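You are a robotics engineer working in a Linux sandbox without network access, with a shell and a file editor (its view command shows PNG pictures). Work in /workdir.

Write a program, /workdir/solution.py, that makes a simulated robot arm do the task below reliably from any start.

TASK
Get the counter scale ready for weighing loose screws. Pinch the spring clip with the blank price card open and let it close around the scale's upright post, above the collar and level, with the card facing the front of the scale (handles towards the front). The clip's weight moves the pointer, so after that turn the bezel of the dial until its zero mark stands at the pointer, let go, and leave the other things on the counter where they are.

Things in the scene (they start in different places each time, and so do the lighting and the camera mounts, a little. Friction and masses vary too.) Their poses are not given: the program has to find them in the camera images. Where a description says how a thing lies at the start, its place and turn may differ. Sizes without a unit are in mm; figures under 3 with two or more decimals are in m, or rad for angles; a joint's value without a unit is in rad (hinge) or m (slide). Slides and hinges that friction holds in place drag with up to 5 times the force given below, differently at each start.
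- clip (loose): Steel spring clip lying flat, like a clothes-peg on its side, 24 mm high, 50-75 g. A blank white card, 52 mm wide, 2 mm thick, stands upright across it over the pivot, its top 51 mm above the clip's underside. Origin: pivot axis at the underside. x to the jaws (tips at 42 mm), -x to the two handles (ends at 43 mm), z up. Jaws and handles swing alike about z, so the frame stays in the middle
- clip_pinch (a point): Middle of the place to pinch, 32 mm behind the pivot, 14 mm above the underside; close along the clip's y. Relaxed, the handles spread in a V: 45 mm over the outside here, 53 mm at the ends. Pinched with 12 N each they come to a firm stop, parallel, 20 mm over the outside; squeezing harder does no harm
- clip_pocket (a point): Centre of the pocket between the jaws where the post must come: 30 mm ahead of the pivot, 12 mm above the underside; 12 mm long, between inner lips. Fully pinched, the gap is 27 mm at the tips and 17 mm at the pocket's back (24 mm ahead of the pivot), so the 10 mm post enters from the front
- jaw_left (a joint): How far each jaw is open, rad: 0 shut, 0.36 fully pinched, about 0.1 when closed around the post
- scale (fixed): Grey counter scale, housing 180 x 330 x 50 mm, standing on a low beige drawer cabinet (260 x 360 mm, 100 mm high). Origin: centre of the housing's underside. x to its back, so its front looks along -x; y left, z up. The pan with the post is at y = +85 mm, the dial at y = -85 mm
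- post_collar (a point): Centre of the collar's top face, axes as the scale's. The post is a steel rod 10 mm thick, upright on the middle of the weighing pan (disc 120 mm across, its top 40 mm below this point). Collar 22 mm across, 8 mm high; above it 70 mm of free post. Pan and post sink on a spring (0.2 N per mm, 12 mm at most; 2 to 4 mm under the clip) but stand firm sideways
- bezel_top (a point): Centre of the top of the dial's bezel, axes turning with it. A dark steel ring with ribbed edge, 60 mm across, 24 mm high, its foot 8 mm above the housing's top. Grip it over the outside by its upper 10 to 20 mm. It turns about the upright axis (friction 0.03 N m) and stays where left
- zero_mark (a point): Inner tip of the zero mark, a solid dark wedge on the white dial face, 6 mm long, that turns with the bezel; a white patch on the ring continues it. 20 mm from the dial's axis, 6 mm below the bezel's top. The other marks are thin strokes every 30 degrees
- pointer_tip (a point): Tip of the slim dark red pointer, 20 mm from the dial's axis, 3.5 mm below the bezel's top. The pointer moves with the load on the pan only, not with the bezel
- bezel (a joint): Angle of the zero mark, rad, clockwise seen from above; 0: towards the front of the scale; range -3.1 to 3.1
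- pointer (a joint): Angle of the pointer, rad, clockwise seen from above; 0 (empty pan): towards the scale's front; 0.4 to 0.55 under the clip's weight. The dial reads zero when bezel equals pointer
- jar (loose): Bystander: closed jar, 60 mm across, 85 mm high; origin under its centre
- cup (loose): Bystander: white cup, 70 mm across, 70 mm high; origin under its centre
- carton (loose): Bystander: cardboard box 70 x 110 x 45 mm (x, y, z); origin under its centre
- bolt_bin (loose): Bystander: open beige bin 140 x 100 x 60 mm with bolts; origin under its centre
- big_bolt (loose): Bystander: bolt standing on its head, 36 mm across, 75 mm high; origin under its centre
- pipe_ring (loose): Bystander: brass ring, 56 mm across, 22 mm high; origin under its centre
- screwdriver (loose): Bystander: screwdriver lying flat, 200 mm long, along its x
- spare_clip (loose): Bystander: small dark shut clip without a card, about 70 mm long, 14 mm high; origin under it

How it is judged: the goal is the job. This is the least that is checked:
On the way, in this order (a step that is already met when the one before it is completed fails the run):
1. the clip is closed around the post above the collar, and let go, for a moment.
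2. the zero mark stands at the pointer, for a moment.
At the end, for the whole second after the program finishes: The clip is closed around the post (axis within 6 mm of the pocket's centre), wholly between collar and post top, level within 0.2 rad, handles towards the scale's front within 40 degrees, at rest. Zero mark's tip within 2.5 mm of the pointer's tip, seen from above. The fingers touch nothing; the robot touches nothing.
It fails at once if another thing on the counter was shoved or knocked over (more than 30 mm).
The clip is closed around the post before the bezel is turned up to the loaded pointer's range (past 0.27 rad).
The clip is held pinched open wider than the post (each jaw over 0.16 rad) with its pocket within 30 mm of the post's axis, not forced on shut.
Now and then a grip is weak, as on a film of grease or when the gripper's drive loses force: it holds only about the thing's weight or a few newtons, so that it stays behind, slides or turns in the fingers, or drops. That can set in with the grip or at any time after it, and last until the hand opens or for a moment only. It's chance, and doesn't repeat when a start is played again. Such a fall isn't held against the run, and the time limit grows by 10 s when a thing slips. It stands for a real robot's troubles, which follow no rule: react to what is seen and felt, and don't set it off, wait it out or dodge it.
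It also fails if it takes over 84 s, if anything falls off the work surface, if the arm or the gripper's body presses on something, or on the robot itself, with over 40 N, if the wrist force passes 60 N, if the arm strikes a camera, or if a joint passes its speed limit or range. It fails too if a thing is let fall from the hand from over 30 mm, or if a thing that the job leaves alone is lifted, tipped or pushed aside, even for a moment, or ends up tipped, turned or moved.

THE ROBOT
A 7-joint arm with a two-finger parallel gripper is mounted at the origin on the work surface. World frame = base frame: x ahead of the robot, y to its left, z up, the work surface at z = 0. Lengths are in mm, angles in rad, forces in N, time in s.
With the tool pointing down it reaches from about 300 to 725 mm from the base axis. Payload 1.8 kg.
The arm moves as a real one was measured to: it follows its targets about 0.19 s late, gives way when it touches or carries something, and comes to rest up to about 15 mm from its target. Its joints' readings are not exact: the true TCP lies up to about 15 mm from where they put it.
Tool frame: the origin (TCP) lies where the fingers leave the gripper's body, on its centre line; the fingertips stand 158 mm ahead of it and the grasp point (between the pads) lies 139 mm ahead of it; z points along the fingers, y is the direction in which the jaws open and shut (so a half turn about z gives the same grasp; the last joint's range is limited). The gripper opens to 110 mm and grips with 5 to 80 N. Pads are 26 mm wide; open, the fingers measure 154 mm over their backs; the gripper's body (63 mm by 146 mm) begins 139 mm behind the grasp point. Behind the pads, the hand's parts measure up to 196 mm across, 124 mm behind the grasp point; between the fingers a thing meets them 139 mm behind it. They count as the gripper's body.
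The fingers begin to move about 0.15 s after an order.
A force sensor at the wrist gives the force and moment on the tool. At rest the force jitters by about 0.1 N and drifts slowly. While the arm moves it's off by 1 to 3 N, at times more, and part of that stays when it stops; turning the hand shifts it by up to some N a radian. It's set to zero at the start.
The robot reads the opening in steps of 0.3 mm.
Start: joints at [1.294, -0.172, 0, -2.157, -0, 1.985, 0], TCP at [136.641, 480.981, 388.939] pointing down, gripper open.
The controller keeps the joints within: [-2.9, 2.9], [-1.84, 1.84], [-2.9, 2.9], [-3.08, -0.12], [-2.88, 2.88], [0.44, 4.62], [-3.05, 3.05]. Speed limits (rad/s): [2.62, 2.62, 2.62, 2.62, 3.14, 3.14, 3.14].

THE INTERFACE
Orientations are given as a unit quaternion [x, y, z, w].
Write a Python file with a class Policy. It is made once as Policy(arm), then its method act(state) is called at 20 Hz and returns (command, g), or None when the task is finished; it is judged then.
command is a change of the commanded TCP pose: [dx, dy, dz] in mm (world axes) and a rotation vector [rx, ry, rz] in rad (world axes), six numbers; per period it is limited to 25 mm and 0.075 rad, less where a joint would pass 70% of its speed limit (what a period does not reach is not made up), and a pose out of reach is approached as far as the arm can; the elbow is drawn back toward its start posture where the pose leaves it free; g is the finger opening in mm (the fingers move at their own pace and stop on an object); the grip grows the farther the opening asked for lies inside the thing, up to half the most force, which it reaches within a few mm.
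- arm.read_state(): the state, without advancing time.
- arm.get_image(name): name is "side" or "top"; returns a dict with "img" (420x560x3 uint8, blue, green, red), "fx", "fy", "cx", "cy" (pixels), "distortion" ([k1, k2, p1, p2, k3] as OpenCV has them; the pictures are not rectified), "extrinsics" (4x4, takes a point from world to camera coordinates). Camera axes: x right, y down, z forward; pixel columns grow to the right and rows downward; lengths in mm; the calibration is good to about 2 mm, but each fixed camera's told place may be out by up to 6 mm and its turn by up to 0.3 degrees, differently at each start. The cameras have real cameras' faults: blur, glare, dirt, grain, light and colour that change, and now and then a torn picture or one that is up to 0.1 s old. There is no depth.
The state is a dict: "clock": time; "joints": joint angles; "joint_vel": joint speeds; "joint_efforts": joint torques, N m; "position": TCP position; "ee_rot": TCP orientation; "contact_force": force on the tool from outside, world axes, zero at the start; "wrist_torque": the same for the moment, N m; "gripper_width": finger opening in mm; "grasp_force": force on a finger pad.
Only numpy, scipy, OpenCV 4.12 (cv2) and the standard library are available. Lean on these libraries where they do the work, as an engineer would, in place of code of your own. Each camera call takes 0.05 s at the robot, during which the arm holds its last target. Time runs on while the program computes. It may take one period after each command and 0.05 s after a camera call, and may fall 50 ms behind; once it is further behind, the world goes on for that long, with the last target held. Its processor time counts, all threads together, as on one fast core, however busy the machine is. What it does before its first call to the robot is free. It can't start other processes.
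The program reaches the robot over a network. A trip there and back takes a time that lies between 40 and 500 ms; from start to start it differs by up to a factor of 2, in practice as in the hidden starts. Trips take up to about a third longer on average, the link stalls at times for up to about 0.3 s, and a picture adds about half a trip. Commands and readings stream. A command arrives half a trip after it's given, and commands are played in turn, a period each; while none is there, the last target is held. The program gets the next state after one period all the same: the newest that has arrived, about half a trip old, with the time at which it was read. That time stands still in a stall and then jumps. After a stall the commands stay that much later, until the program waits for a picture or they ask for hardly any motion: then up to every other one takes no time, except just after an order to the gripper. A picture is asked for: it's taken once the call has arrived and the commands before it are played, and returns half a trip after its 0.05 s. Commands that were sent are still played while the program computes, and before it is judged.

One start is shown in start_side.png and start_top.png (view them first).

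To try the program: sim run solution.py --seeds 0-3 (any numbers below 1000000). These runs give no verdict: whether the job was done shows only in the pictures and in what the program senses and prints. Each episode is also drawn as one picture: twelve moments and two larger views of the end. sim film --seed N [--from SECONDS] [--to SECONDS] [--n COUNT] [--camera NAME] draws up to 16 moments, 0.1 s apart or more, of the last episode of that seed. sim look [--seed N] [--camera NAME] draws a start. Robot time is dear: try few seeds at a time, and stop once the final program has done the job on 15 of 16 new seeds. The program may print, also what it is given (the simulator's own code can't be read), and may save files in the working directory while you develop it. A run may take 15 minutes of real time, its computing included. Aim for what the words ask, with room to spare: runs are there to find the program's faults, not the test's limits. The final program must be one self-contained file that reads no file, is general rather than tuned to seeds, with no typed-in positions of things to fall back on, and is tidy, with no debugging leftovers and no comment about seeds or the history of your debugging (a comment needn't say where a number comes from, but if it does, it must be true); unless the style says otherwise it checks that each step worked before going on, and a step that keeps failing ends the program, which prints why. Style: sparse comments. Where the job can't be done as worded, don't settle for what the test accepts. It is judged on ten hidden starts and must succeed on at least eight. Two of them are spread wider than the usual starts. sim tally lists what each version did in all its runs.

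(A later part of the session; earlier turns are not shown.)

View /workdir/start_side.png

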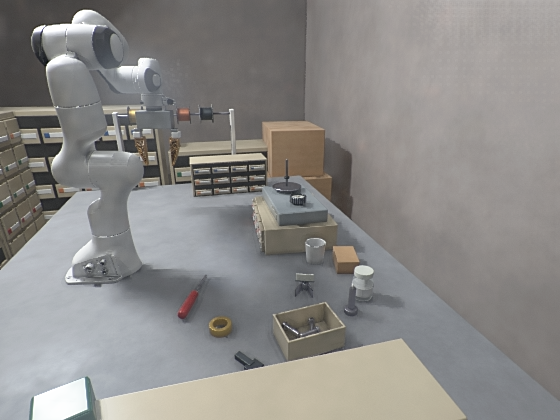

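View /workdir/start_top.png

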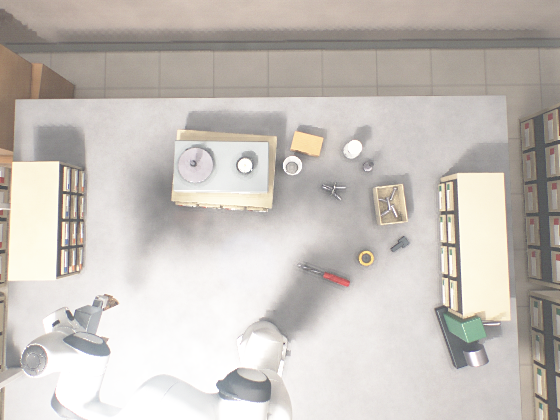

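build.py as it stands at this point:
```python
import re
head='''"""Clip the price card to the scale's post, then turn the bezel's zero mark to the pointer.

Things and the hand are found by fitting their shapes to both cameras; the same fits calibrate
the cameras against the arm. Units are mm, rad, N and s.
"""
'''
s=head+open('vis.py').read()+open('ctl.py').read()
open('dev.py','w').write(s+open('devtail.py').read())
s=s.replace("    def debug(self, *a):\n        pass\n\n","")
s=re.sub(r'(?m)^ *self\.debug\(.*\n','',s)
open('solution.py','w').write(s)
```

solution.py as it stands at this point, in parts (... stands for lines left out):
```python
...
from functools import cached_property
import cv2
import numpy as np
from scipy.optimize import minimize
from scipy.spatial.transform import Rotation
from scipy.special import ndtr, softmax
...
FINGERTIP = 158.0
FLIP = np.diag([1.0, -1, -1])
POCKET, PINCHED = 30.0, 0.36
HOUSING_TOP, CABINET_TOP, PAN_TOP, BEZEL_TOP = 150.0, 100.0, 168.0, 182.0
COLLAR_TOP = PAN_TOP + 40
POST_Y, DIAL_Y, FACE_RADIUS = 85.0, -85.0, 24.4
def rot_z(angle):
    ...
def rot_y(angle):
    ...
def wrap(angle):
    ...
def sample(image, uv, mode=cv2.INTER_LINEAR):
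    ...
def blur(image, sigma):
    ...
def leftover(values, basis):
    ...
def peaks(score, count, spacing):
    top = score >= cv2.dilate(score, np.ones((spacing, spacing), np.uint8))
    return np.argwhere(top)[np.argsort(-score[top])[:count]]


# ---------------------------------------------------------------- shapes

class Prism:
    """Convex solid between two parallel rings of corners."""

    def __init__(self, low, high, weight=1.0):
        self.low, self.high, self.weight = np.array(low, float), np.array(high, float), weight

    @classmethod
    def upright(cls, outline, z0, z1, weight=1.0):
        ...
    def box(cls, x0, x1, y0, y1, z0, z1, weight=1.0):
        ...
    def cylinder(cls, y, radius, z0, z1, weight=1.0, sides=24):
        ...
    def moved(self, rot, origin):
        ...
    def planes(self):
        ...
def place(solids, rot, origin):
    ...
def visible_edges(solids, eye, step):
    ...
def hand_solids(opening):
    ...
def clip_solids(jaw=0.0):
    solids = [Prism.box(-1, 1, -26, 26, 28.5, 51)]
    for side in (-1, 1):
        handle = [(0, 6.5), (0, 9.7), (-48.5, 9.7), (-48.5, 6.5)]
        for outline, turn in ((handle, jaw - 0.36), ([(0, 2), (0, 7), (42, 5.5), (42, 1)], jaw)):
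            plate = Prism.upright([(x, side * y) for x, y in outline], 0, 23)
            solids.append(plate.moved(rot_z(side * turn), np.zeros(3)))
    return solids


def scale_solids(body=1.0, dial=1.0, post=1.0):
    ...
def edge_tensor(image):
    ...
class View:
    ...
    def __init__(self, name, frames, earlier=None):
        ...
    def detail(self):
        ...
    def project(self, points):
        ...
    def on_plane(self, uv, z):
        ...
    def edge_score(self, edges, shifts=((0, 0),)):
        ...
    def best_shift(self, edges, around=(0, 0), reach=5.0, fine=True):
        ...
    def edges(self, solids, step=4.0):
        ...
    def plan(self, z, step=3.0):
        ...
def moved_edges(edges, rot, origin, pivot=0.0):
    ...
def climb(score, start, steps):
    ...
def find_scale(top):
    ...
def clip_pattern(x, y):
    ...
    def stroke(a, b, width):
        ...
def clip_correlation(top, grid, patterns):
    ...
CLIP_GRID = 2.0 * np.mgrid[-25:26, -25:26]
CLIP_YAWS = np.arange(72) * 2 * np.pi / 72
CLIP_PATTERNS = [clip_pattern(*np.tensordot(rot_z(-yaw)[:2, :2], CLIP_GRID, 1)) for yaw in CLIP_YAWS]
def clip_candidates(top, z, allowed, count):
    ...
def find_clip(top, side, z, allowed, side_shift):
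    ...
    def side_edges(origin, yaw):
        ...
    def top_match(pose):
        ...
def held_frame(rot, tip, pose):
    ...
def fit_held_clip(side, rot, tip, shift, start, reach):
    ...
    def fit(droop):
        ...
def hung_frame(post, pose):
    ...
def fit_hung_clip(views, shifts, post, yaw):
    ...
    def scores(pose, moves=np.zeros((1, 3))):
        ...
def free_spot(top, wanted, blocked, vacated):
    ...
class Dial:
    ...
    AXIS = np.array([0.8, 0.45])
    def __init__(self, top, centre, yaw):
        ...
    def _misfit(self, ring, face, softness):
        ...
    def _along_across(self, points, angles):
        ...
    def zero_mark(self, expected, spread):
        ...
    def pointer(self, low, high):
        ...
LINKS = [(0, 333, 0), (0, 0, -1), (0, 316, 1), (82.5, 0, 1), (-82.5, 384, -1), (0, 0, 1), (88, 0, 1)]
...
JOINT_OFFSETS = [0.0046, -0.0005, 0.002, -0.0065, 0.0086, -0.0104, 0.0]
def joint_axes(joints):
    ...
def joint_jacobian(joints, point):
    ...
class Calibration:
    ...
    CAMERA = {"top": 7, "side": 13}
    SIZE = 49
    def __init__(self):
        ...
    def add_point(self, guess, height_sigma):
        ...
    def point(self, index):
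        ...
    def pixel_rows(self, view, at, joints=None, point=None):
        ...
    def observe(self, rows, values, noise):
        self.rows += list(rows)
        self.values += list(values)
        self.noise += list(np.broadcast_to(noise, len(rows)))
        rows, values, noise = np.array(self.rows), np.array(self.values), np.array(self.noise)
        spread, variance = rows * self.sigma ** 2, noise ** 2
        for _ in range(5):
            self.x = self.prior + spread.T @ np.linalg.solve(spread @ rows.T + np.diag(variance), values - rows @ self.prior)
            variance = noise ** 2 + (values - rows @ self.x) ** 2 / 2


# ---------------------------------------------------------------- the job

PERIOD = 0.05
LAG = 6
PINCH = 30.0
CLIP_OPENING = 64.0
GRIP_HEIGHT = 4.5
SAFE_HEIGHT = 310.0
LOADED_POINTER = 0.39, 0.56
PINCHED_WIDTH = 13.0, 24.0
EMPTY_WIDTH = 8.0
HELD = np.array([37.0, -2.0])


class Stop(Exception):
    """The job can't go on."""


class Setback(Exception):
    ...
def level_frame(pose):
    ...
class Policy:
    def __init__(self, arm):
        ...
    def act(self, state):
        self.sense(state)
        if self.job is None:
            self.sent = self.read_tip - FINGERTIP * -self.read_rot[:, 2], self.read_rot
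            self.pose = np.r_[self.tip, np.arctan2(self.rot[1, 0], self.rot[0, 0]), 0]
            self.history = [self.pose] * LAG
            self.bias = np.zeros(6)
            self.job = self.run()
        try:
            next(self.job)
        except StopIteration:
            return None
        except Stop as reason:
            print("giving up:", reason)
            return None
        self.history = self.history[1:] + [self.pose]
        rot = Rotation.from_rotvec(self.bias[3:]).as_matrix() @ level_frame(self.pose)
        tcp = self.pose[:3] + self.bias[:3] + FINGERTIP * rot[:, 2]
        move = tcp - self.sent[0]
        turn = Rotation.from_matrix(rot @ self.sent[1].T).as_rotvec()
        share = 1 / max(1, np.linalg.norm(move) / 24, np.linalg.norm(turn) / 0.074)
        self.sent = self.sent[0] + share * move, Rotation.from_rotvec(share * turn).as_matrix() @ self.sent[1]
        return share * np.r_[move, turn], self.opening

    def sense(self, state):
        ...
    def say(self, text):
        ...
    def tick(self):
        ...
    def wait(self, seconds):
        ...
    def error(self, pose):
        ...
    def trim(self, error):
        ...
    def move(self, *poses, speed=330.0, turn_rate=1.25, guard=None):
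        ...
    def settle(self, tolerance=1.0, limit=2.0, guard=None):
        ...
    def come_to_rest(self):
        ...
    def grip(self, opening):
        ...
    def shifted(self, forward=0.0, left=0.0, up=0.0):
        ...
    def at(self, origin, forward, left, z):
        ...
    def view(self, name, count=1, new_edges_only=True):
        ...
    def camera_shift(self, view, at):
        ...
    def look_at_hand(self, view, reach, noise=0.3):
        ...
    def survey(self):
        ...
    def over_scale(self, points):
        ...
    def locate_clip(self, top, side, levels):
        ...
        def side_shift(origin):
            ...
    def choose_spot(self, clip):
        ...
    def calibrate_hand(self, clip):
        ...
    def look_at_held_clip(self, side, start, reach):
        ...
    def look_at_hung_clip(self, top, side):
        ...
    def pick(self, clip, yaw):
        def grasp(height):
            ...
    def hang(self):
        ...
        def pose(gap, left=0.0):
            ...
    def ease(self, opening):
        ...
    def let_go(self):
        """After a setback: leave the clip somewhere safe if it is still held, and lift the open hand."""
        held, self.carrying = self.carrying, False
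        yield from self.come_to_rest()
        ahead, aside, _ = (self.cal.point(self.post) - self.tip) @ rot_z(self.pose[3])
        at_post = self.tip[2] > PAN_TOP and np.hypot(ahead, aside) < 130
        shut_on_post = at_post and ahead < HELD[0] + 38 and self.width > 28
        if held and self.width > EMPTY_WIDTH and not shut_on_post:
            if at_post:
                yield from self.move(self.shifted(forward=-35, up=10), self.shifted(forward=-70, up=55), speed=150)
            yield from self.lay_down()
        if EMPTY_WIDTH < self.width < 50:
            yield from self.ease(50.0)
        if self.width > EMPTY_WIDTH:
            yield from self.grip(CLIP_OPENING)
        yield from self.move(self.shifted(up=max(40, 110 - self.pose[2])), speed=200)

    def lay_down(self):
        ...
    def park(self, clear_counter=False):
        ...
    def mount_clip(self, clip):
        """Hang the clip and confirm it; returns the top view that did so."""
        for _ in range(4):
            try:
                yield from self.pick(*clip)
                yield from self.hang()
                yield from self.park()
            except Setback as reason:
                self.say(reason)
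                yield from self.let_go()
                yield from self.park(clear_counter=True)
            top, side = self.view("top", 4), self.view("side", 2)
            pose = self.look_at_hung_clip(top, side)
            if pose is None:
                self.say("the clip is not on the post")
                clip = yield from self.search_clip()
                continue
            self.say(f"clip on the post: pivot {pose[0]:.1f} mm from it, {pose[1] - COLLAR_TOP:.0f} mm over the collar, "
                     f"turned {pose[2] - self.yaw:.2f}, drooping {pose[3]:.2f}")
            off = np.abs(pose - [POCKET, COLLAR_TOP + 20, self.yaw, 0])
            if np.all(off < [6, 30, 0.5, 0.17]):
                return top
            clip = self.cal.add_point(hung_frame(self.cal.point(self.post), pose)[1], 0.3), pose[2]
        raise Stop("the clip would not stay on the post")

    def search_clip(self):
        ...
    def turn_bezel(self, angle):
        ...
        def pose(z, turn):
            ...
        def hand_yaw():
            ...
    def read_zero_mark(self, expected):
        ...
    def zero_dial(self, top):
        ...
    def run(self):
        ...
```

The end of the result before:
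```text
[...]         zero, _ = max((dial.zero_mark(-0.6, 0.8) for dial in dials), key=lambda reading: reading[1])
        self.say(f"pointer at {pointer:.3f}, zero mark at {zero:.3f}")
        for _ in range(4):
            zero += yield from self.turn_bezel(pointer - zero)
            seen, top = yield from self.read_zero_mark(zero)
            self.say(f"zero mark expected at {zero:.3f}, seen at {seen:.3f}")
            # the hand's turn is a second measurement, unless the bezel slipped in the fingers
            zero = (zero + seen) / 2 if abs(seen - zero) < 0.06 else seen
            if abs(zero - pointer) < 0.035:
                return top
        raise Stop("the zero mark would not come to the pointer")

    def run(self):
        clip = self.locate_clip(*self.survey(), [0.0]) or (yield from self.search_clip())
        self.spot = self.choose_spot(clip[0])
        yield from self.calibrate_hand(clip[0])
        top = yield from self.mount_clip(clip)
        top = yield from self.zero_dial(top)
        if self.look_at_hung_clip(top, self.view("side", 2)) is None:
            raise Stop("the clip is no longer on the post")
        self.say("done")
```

```bash
cd /workdir; python3 - <<'E'
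s=open('ctl.py').read()
def rep(a,b):
    global s
    assert a in s, a
    s=s.replace(a,b)
rep("at_post = self.tip[2] > PAN_TOP and","at_post = PAN_TOP < self.tip[2] < COLLAR_TOP + 60 and")
rep('''f"clip on the post: pivot {pose[0]:.1f} mm from it, {pose[1] - COLLAR_TOP:.0f} mm over the collar, "
                     f"turned''','''f"clip on the post: pivot {pose[0]:.1f} mm from it, underside at {pose[1]:.0f} mm, "
                     f"turned''')
rep("            self.x = self.prior + spread.T @ np.linalg.solve(spread @ rows.T + np.diag(variance), values - rows @ self.prior)","            surprise = np.linalg.solve(spread @ rows.T + np.diag(variance), values - rows @ self.prior)\n            self.x = self.prior + spread.T @ surprise")
rep("self.read_tip - FINGERTIP * -self.read_rot[:, 2]","np.array(state[\"position\"])")
rep("PERIOD = 0.05\nLAG = 6\nPINCH = 30.0\n","PERIOD = 0.05\nLAG = 6  # periods from a command to its reading\nPINCH = 30.0\n")
rep("HELD = np.array([37.0, -2.0])","HELD = np.array([37.0, -2.0])  # the pinched clip's origin, ahead of and above the fingertips")
open('ctl.py','w').write(s)
s=open('vis.py').read()
rep('"""Convex solid between two parallel rings of corners."""','"""Convex solid between two parallel rings of corners; with weight 0 it only hides other edges."""')
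rep("handle, jaw - 0.36","handle, jaw - PINCHED")
open('vis.py','w').write(s)
E
python3 build.py; sed -n 316,722p solution.py | grep -n -A175 'calibration$' | cut -d- -f2- | head -210; sim run solution.py --seeds 200-207 | grep -v -e printed -e drawn
```

```text
--------------------------------------------------------------- calibration

LINKS = [(0, 333, 0), (0, 0, -1), (0, 316, 1), (82.5, 0, 1), (-82.5, 384, -1), (0, 0, 1), (88, 0, 1)]
# This arm's true joint angles less its readings, as measured with the cameras; refined in every run.
JOINT_OFFSETS = [0.0046, -0.0005, 0.002, -0.0065, 0.0086, -0.0104, 0.0]


def joint_axes(joints):
    rot, origin, axes, origins = np.eye(3), np.zeros(3), [], []
    for (length, offset, twist), angle in zip(LINKS, joints):
        origin = origin + rot[:, 0] * length
        if twist:
            rot = rot @ np.array([[1, 0, 0], [0, 0, -twist], [0, twist, 0]])
        origin = origin + rot[:, 2] * offset
        rot = rot @ rot_z(angle)
        axes.append(rot[:, 2])
        origins.append(origin)
    return np.array(axes), np.array(origins)


def joint_jacobian(joints, point):
    axes, origins = joint_axes(joints)
    return np.cross(axes, point - origins).T


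class Calibration:
    """Robust linear estimate of joint offsets, camera errors and the places of things."""

    CAMERA = {"top": 7, "side": 13}
    SIZE = 49

    def __init__(self):
        self.sigma = np.zeros(self.SIZE)
        self.sigma[:19] = [0.002] * 7 + ([3.5] * 3 + [0.003] * 3) * 2
        self.prior = np.r_[JOINT_OFFSETS, np.zeros(self.SIZE - 7)]
        self.x = self.prior
        self.points, self.rows, self.values, self.noise = [], [], [], []

    def add_point(self, guess, height_sigma):
        start = 19 + 3 * len(self.points)
        self.sigma[start:start + 3] = 20, 20, height_sigma
        self.points.append(np.array(guess, float))
        return len(self.points) - 1

    def point(self, index):
        return self.points[index] + self.x[19 + 3 * index:22 + 3 * index]

    def pixel_rows(self, view, at, joints=None, point=None):
        """How the unknowns shift the image of a point on the hand, on a thing, or fixed in the world."""
        moves = np.zeros((3, self.SIZE))
        camera = self.CAMERA[view.name]
        moves[:, camera:camera + 6] = np.c_[np.eye(3), np.cross(np.eye(3), at - view.eye).T]
        if joints is not None:
            moves[:, :7] = joint_jacobian(joints, at)
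        if point is not None:
            moves[:, 19 + 3 * point:22 + 3 * point] = np.eye(3)
        return (view.project(at + np.eye(3)) - view.project(at)).T @ moves

    def observe(self, rows, values, noise):
        self.rows += list(rows)
        self.values += list(values)
        self.noise += list(np.broadcast_to(noise, len(rows)))
        rows, values, noise = np.array(self.rows), np.array(self.values), np.array(self.noise)
        spread, variance = rows * self.sigma ** 2, noise ** 2
        for _ in range(5):
            surprise = np.linalg.solve(spread @ rows.T + np.diag(variance), values - rows @ self.prior)
            self.x = self.prior + spread.T @ surprise
            variance = noise ** 2 + (values - rows @ self.x) ** 2 / 2


# ---------------------------------------------------------------- the job

PERIOD = 0.05
LAG = 6  # periods from a command to its reading
PINCH = 30.0
CLIP_OPENING = 64.0
GRIP_HEIGHT = 4.5
SAFE_HEIGHT = 310.0
LOADED_POINTER = 0.39, 0.56
PINCHED_WIDTH = 13.0, 24.0
EMPTY_WIDTH = 8.0
HELD = np.array([37.0, -2.0])  # the pinched clip's origin, ahead of and above the fingertips


class Stop(Exception):
    """The job can't go on."""


class Setback(Exception):
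    """A step went wrong and may be tried again."""


def level_frame(pose):
    """Frame at the fingertips, z up along the fingers, for a pose (x, y, z, yaw, tilt)."""
    return Rotation.from_euler("yz", [-pose[4], pose[3]]).as_matrix()


class Policy:
    def __init__(self, arm):
        self.arm = arm
        self.cal = Calibration()
        self.job = None
        self.start_views = {}
        self.opening = 110.0
        self.carrying = False

    def act(self, state):
        self.sense(state)
        if self.job is None:
            self.sent = np.array(state["position"]), self.read_rot
            self.pose = np.r_[self.tip, np.arctan2(self.rot[1, 0], self.rot[0, 0]), 0]
            self.history = [self.pose] * LAG
            self.bias = np.zeros(6)
            self.job = self.run()
        try:
            next(self.job)
        except StopIteration:
            return None
        except Stop as reason:
            print("giving up:", reason)
            return None
        self.history = self.history[1:] + [self.pose]
        rot = Rotation.from_rotvec(self.bias[3:]).as_matrix() @ level_frame(self.pose)
        tcp = self.pose[:3] + self.bias[:3] + FINGERTIP * rot[:, 2]
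        move = tcp - self.sent[0]
        turn = Rotation.from_matrix(rot @ self.sent[1].T).as_rotvec()
        share = 1 / max(1, np.linalg.norm(move) / 24, np.linalg.norm(turn) / 0.074)
        self.sent = self.sent[0] + share * move, Rotation.from_rotvec(share * turn).as_matrix() @ self.sent[1]
        return share * np.r_[move, turn], self.opening

    def sense(self, state):
        self.state, self.now, self.width = state, state["clock"], state["gripper_width"]
        self.force = np.array(state["contact_force"])
        self.read_rot = Rotation.from_quat(state["ee_rot"]).as_matrix() @ FLIP
        self.read_tip = state["position"] - FINGERTIP * self.read_rot[:, 2]
        axes, origins = joint_axes(state["joints"])
        offsets = self.cal.x[:7]
        levers = np.cross(axes, self.read_tip - origins)
        self.tip = self.read_tip + offsets @ levers
        self.speed = np.linalg.norm(state["joint_vel"] @ levers)
        self.rot = Rotation.from_rotvec(offsets @ axes).as_matrix() @ self.read_rot

    def say(self, text):
        print(f"{self.now:5.1f} s  {text}")

    # ------------------------------------------------------------ motion

    def tick(self):
        yield
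        if self.carrying and not PINCHED_WIDTH[0] < self.width < PINCHED_WIDTH[1]:
            raise Setback(f"the grip on the clip gave way (opening {self.width:.0f} mm)")

    def wait(self, seconds):
        for _ in range(round(seconds / PERIOD)):
            yield from self.tick()

    def error(self, pose):
        return np.r_[pose[:3] - self.tip, Rotation.from_matrix(level_frame(pose) @ self.rot.T).as_rotvec()]

    def trim(self, error):
        self.bias = np.clip(self.bias + 0.11 * error, -np.repeat([30, 0.12], 3), np.repeat([30, 0.12], 3))

    def move(self, *poses, speed=330.0, turn_rate=1.25, guard=None):
        """Follow straight legs. With a guard, stop and return False at a touch of that force."""
        path = np.array([self.pose, *poses])
        legs = np.diff(path, axis=0)
        times = np.maximum(np.linalg.norm(legs[:, :3], axis=1) / speed, np.linalg.norm(legs[:, 3:], axis=1) / turn_rate)
        knots = np.r_[0, np.cumsum(times + 1e-6)]
        ramp = np.hanning(9)
        progress = np.cumsum(np.convolve(np.ones(int(knots[-1] / PERIOD) + 1), ramp))[1:-1]
        heading = legs[-1, :3] / (np.linalg.norm(legs[-1, :3]) + 1e-9)
        rest = self.force
        for share in np.r_[progress / progress[-1], np.ones(LAG if guard else 0)]:
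            self.pose = np.array([np.interp(share * knots[-1], knots, column) for column in path.T])
            if guard and np.linalg.norm(self.force - rest) > guard:
                self.pose = np.r_[self.tip - 2 * heading, self.pose[3:]]
seed 200: ran (53.29 s, 2.96 s of it while the program computed)
  peaks (forces smoothed over 0.04 s; joint_speed as a share of its limit): {'wrist_N': 7.91, 'joint_speed': 0.56}
      0.9 s  scale at [622. 244.], yaw -0.11
      0.9 s  clip at [ 441. -243.    0.], yaw 2.16
     36.9 s  clip on the post: pivot 33.3 mm from it, underside at 211 mm, turned -0.01, drooping 0.05
     36.9 s  pointer at 0.532, zero mark at -0.930
     51.0 s  zero mark expected at 0.524, seen at 0.493
     51.4 s  done
seed 201: ran (47.61 s, 2.93 s of it while the program computed)
  peaks (forces smoothed over 0.04 s; joint_speed as a share of its limit): {'wrist_N': 6.46, 'joint_speed': 0.49}
      0.8 s  scale at [473. 190.], yaw 0.03
      0.8 s  clip at [ 581. -322.    0.], yaw -0.76
     32.8 s  clip on the post: pivot 30.0 mm from it, underside at 213 mm, turned -0.02, drooping 0.00
     32.8 s  pointer at 0.443, zero mark at -0.234
     45.5 s  zero mark expected at 0.436, seen at 0.461
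     45.9 s  done
seed 202: ran (48.15 s, 3.08 s of it while the program computed)
  peaks (forces smoothed over 0.04 s; joint_speed as a share of its limit): {'wrist_N': 5.07, 'joint_speed': 0.45}
      0.9 s  scale at [656. 189.], yaw 0.09
      0.9 s  clip at [ 585. -306.    0.], yaw -0.79
     33.0 s  clip on the post: pivot 35.9 mm from it, underside at 208 mm, turned -0.03, drooping 0.02
     33.0 s  pointer at 0.498, zero mark at -0.442
     46.0 s  zero mark expected at 0.491, seen at 0.469
     46.3 s  done
seed 203: ran (49.09 s, 2.63 s of it while the program computed)
  peaks (forces smoothed over 0.04 s; joint_speed as a share of its limit): {'wrist_N': 5.83, 'joint_speed': 0.56}
      1.0 s  scale at [539. 117.], yaw -0.08
      1.0 s  clip at [ 549. -181.    0.], yaw 0.74
     33.5 s  clip on the post: pivot 30.6 mm from it, underside at 218 mm, turned -0.03, drooping 0.03
     33.5 s  pointer at 0.466, zero mark at -0.231
     46.9 s  zero mark expected at 0.459, seen at 0.453
     47.4 s  done
seed 204: ran (48.57 s, 2.23 s of it while the program computed)
  peaks (forces smoothed over 0.04 s; joint_speed as a share of its limit): {'wrist_N': 3.32, 'joint_speed': 0.46}
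      0.8 s  scale at [564. 292.], yaw -0.12
      0.8 s  clip at [ 565. -180.    0.], yaw -1.78
     32.6 s  clip on the post: pivot 35.9 mm from it, underside at 209 mm, turned 0.01, drooping -0.04
     32.6 s  pointer at 0.499, zero mark at -0.866
     46.3 s  zero mark expected at 0.491, seen at 0.468
     46.8 s  done
seed 205: ran (51.73 s, 2.59 s of it while the program computed)
  peaks (forces smoothed over 0.04 s; joint_speed as a share of its limit): {'wrist_N': 6.18, 'joint_speed': 0.45}
      1.1 s  scale at [623. 150.], yaw -0.15
      1.1 s  clip at [ 378. -260.    0.], yaw -2.61
     36.1 s  clip on the post: pivot 32.8 mm from it, underside at 216 mm, turned 0.01, drooping 0.04
     36.1 s  pointer at 0.484, zero mark at -0.569
     49.2 s  zero mark expected at 0.477, seen at 0.502
     49.9 s  done
seed 206: ran (74.43 s, 6.01 s of it while the program computed)
  peaks (forces smoothed over 0.04 s; joint_speed as a share of its limit): {'wrist_N': 12.5, 'joint_speed': 0.47}
      0.9 s  scale at [544.  75.], yaw -0.01
      0.9 s  clip at [ 515. -173.    0.], yaw -2.67
     13.5 s  the fingers met something on the way down to the clip
     20.1 s  the clip is not on the post
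     21.6 s  clip at [ 515. -173.    0.], yaw -2.67
     28.8 s  the fingers met something over the clip
     35.6 s  the clip is not on the post
     36.9 s  clip at [ 515. -173.    0.], yaw -2.67
     46.2 s  the fingers met something on the way down to the clip
     52.6 s  the clip is not on the post
     53.9 s  clip at [ 515. -173.    0.], yaw -2.67
     64.2 s  the fingers met something on the way down to the clip
     70.7 s  the clip is not on the post
     72.1 s  clip at [ 515. -173.    0.], yaw -2.67
    giving up: the clip would not stay on the post
seed 207: ran (12.02 s, 5.87 s of it while the program computed)
  peaks (forces smoothed over 0.04 s; joint_speed as a share of its limit): {'wrist_N': 2.61, 'joint_speed': 0.31}
      1.0 s  scale at [449. 255.], yaw -0.00
    giving up: the clip is not seen lying flat with its card up
8 run
```

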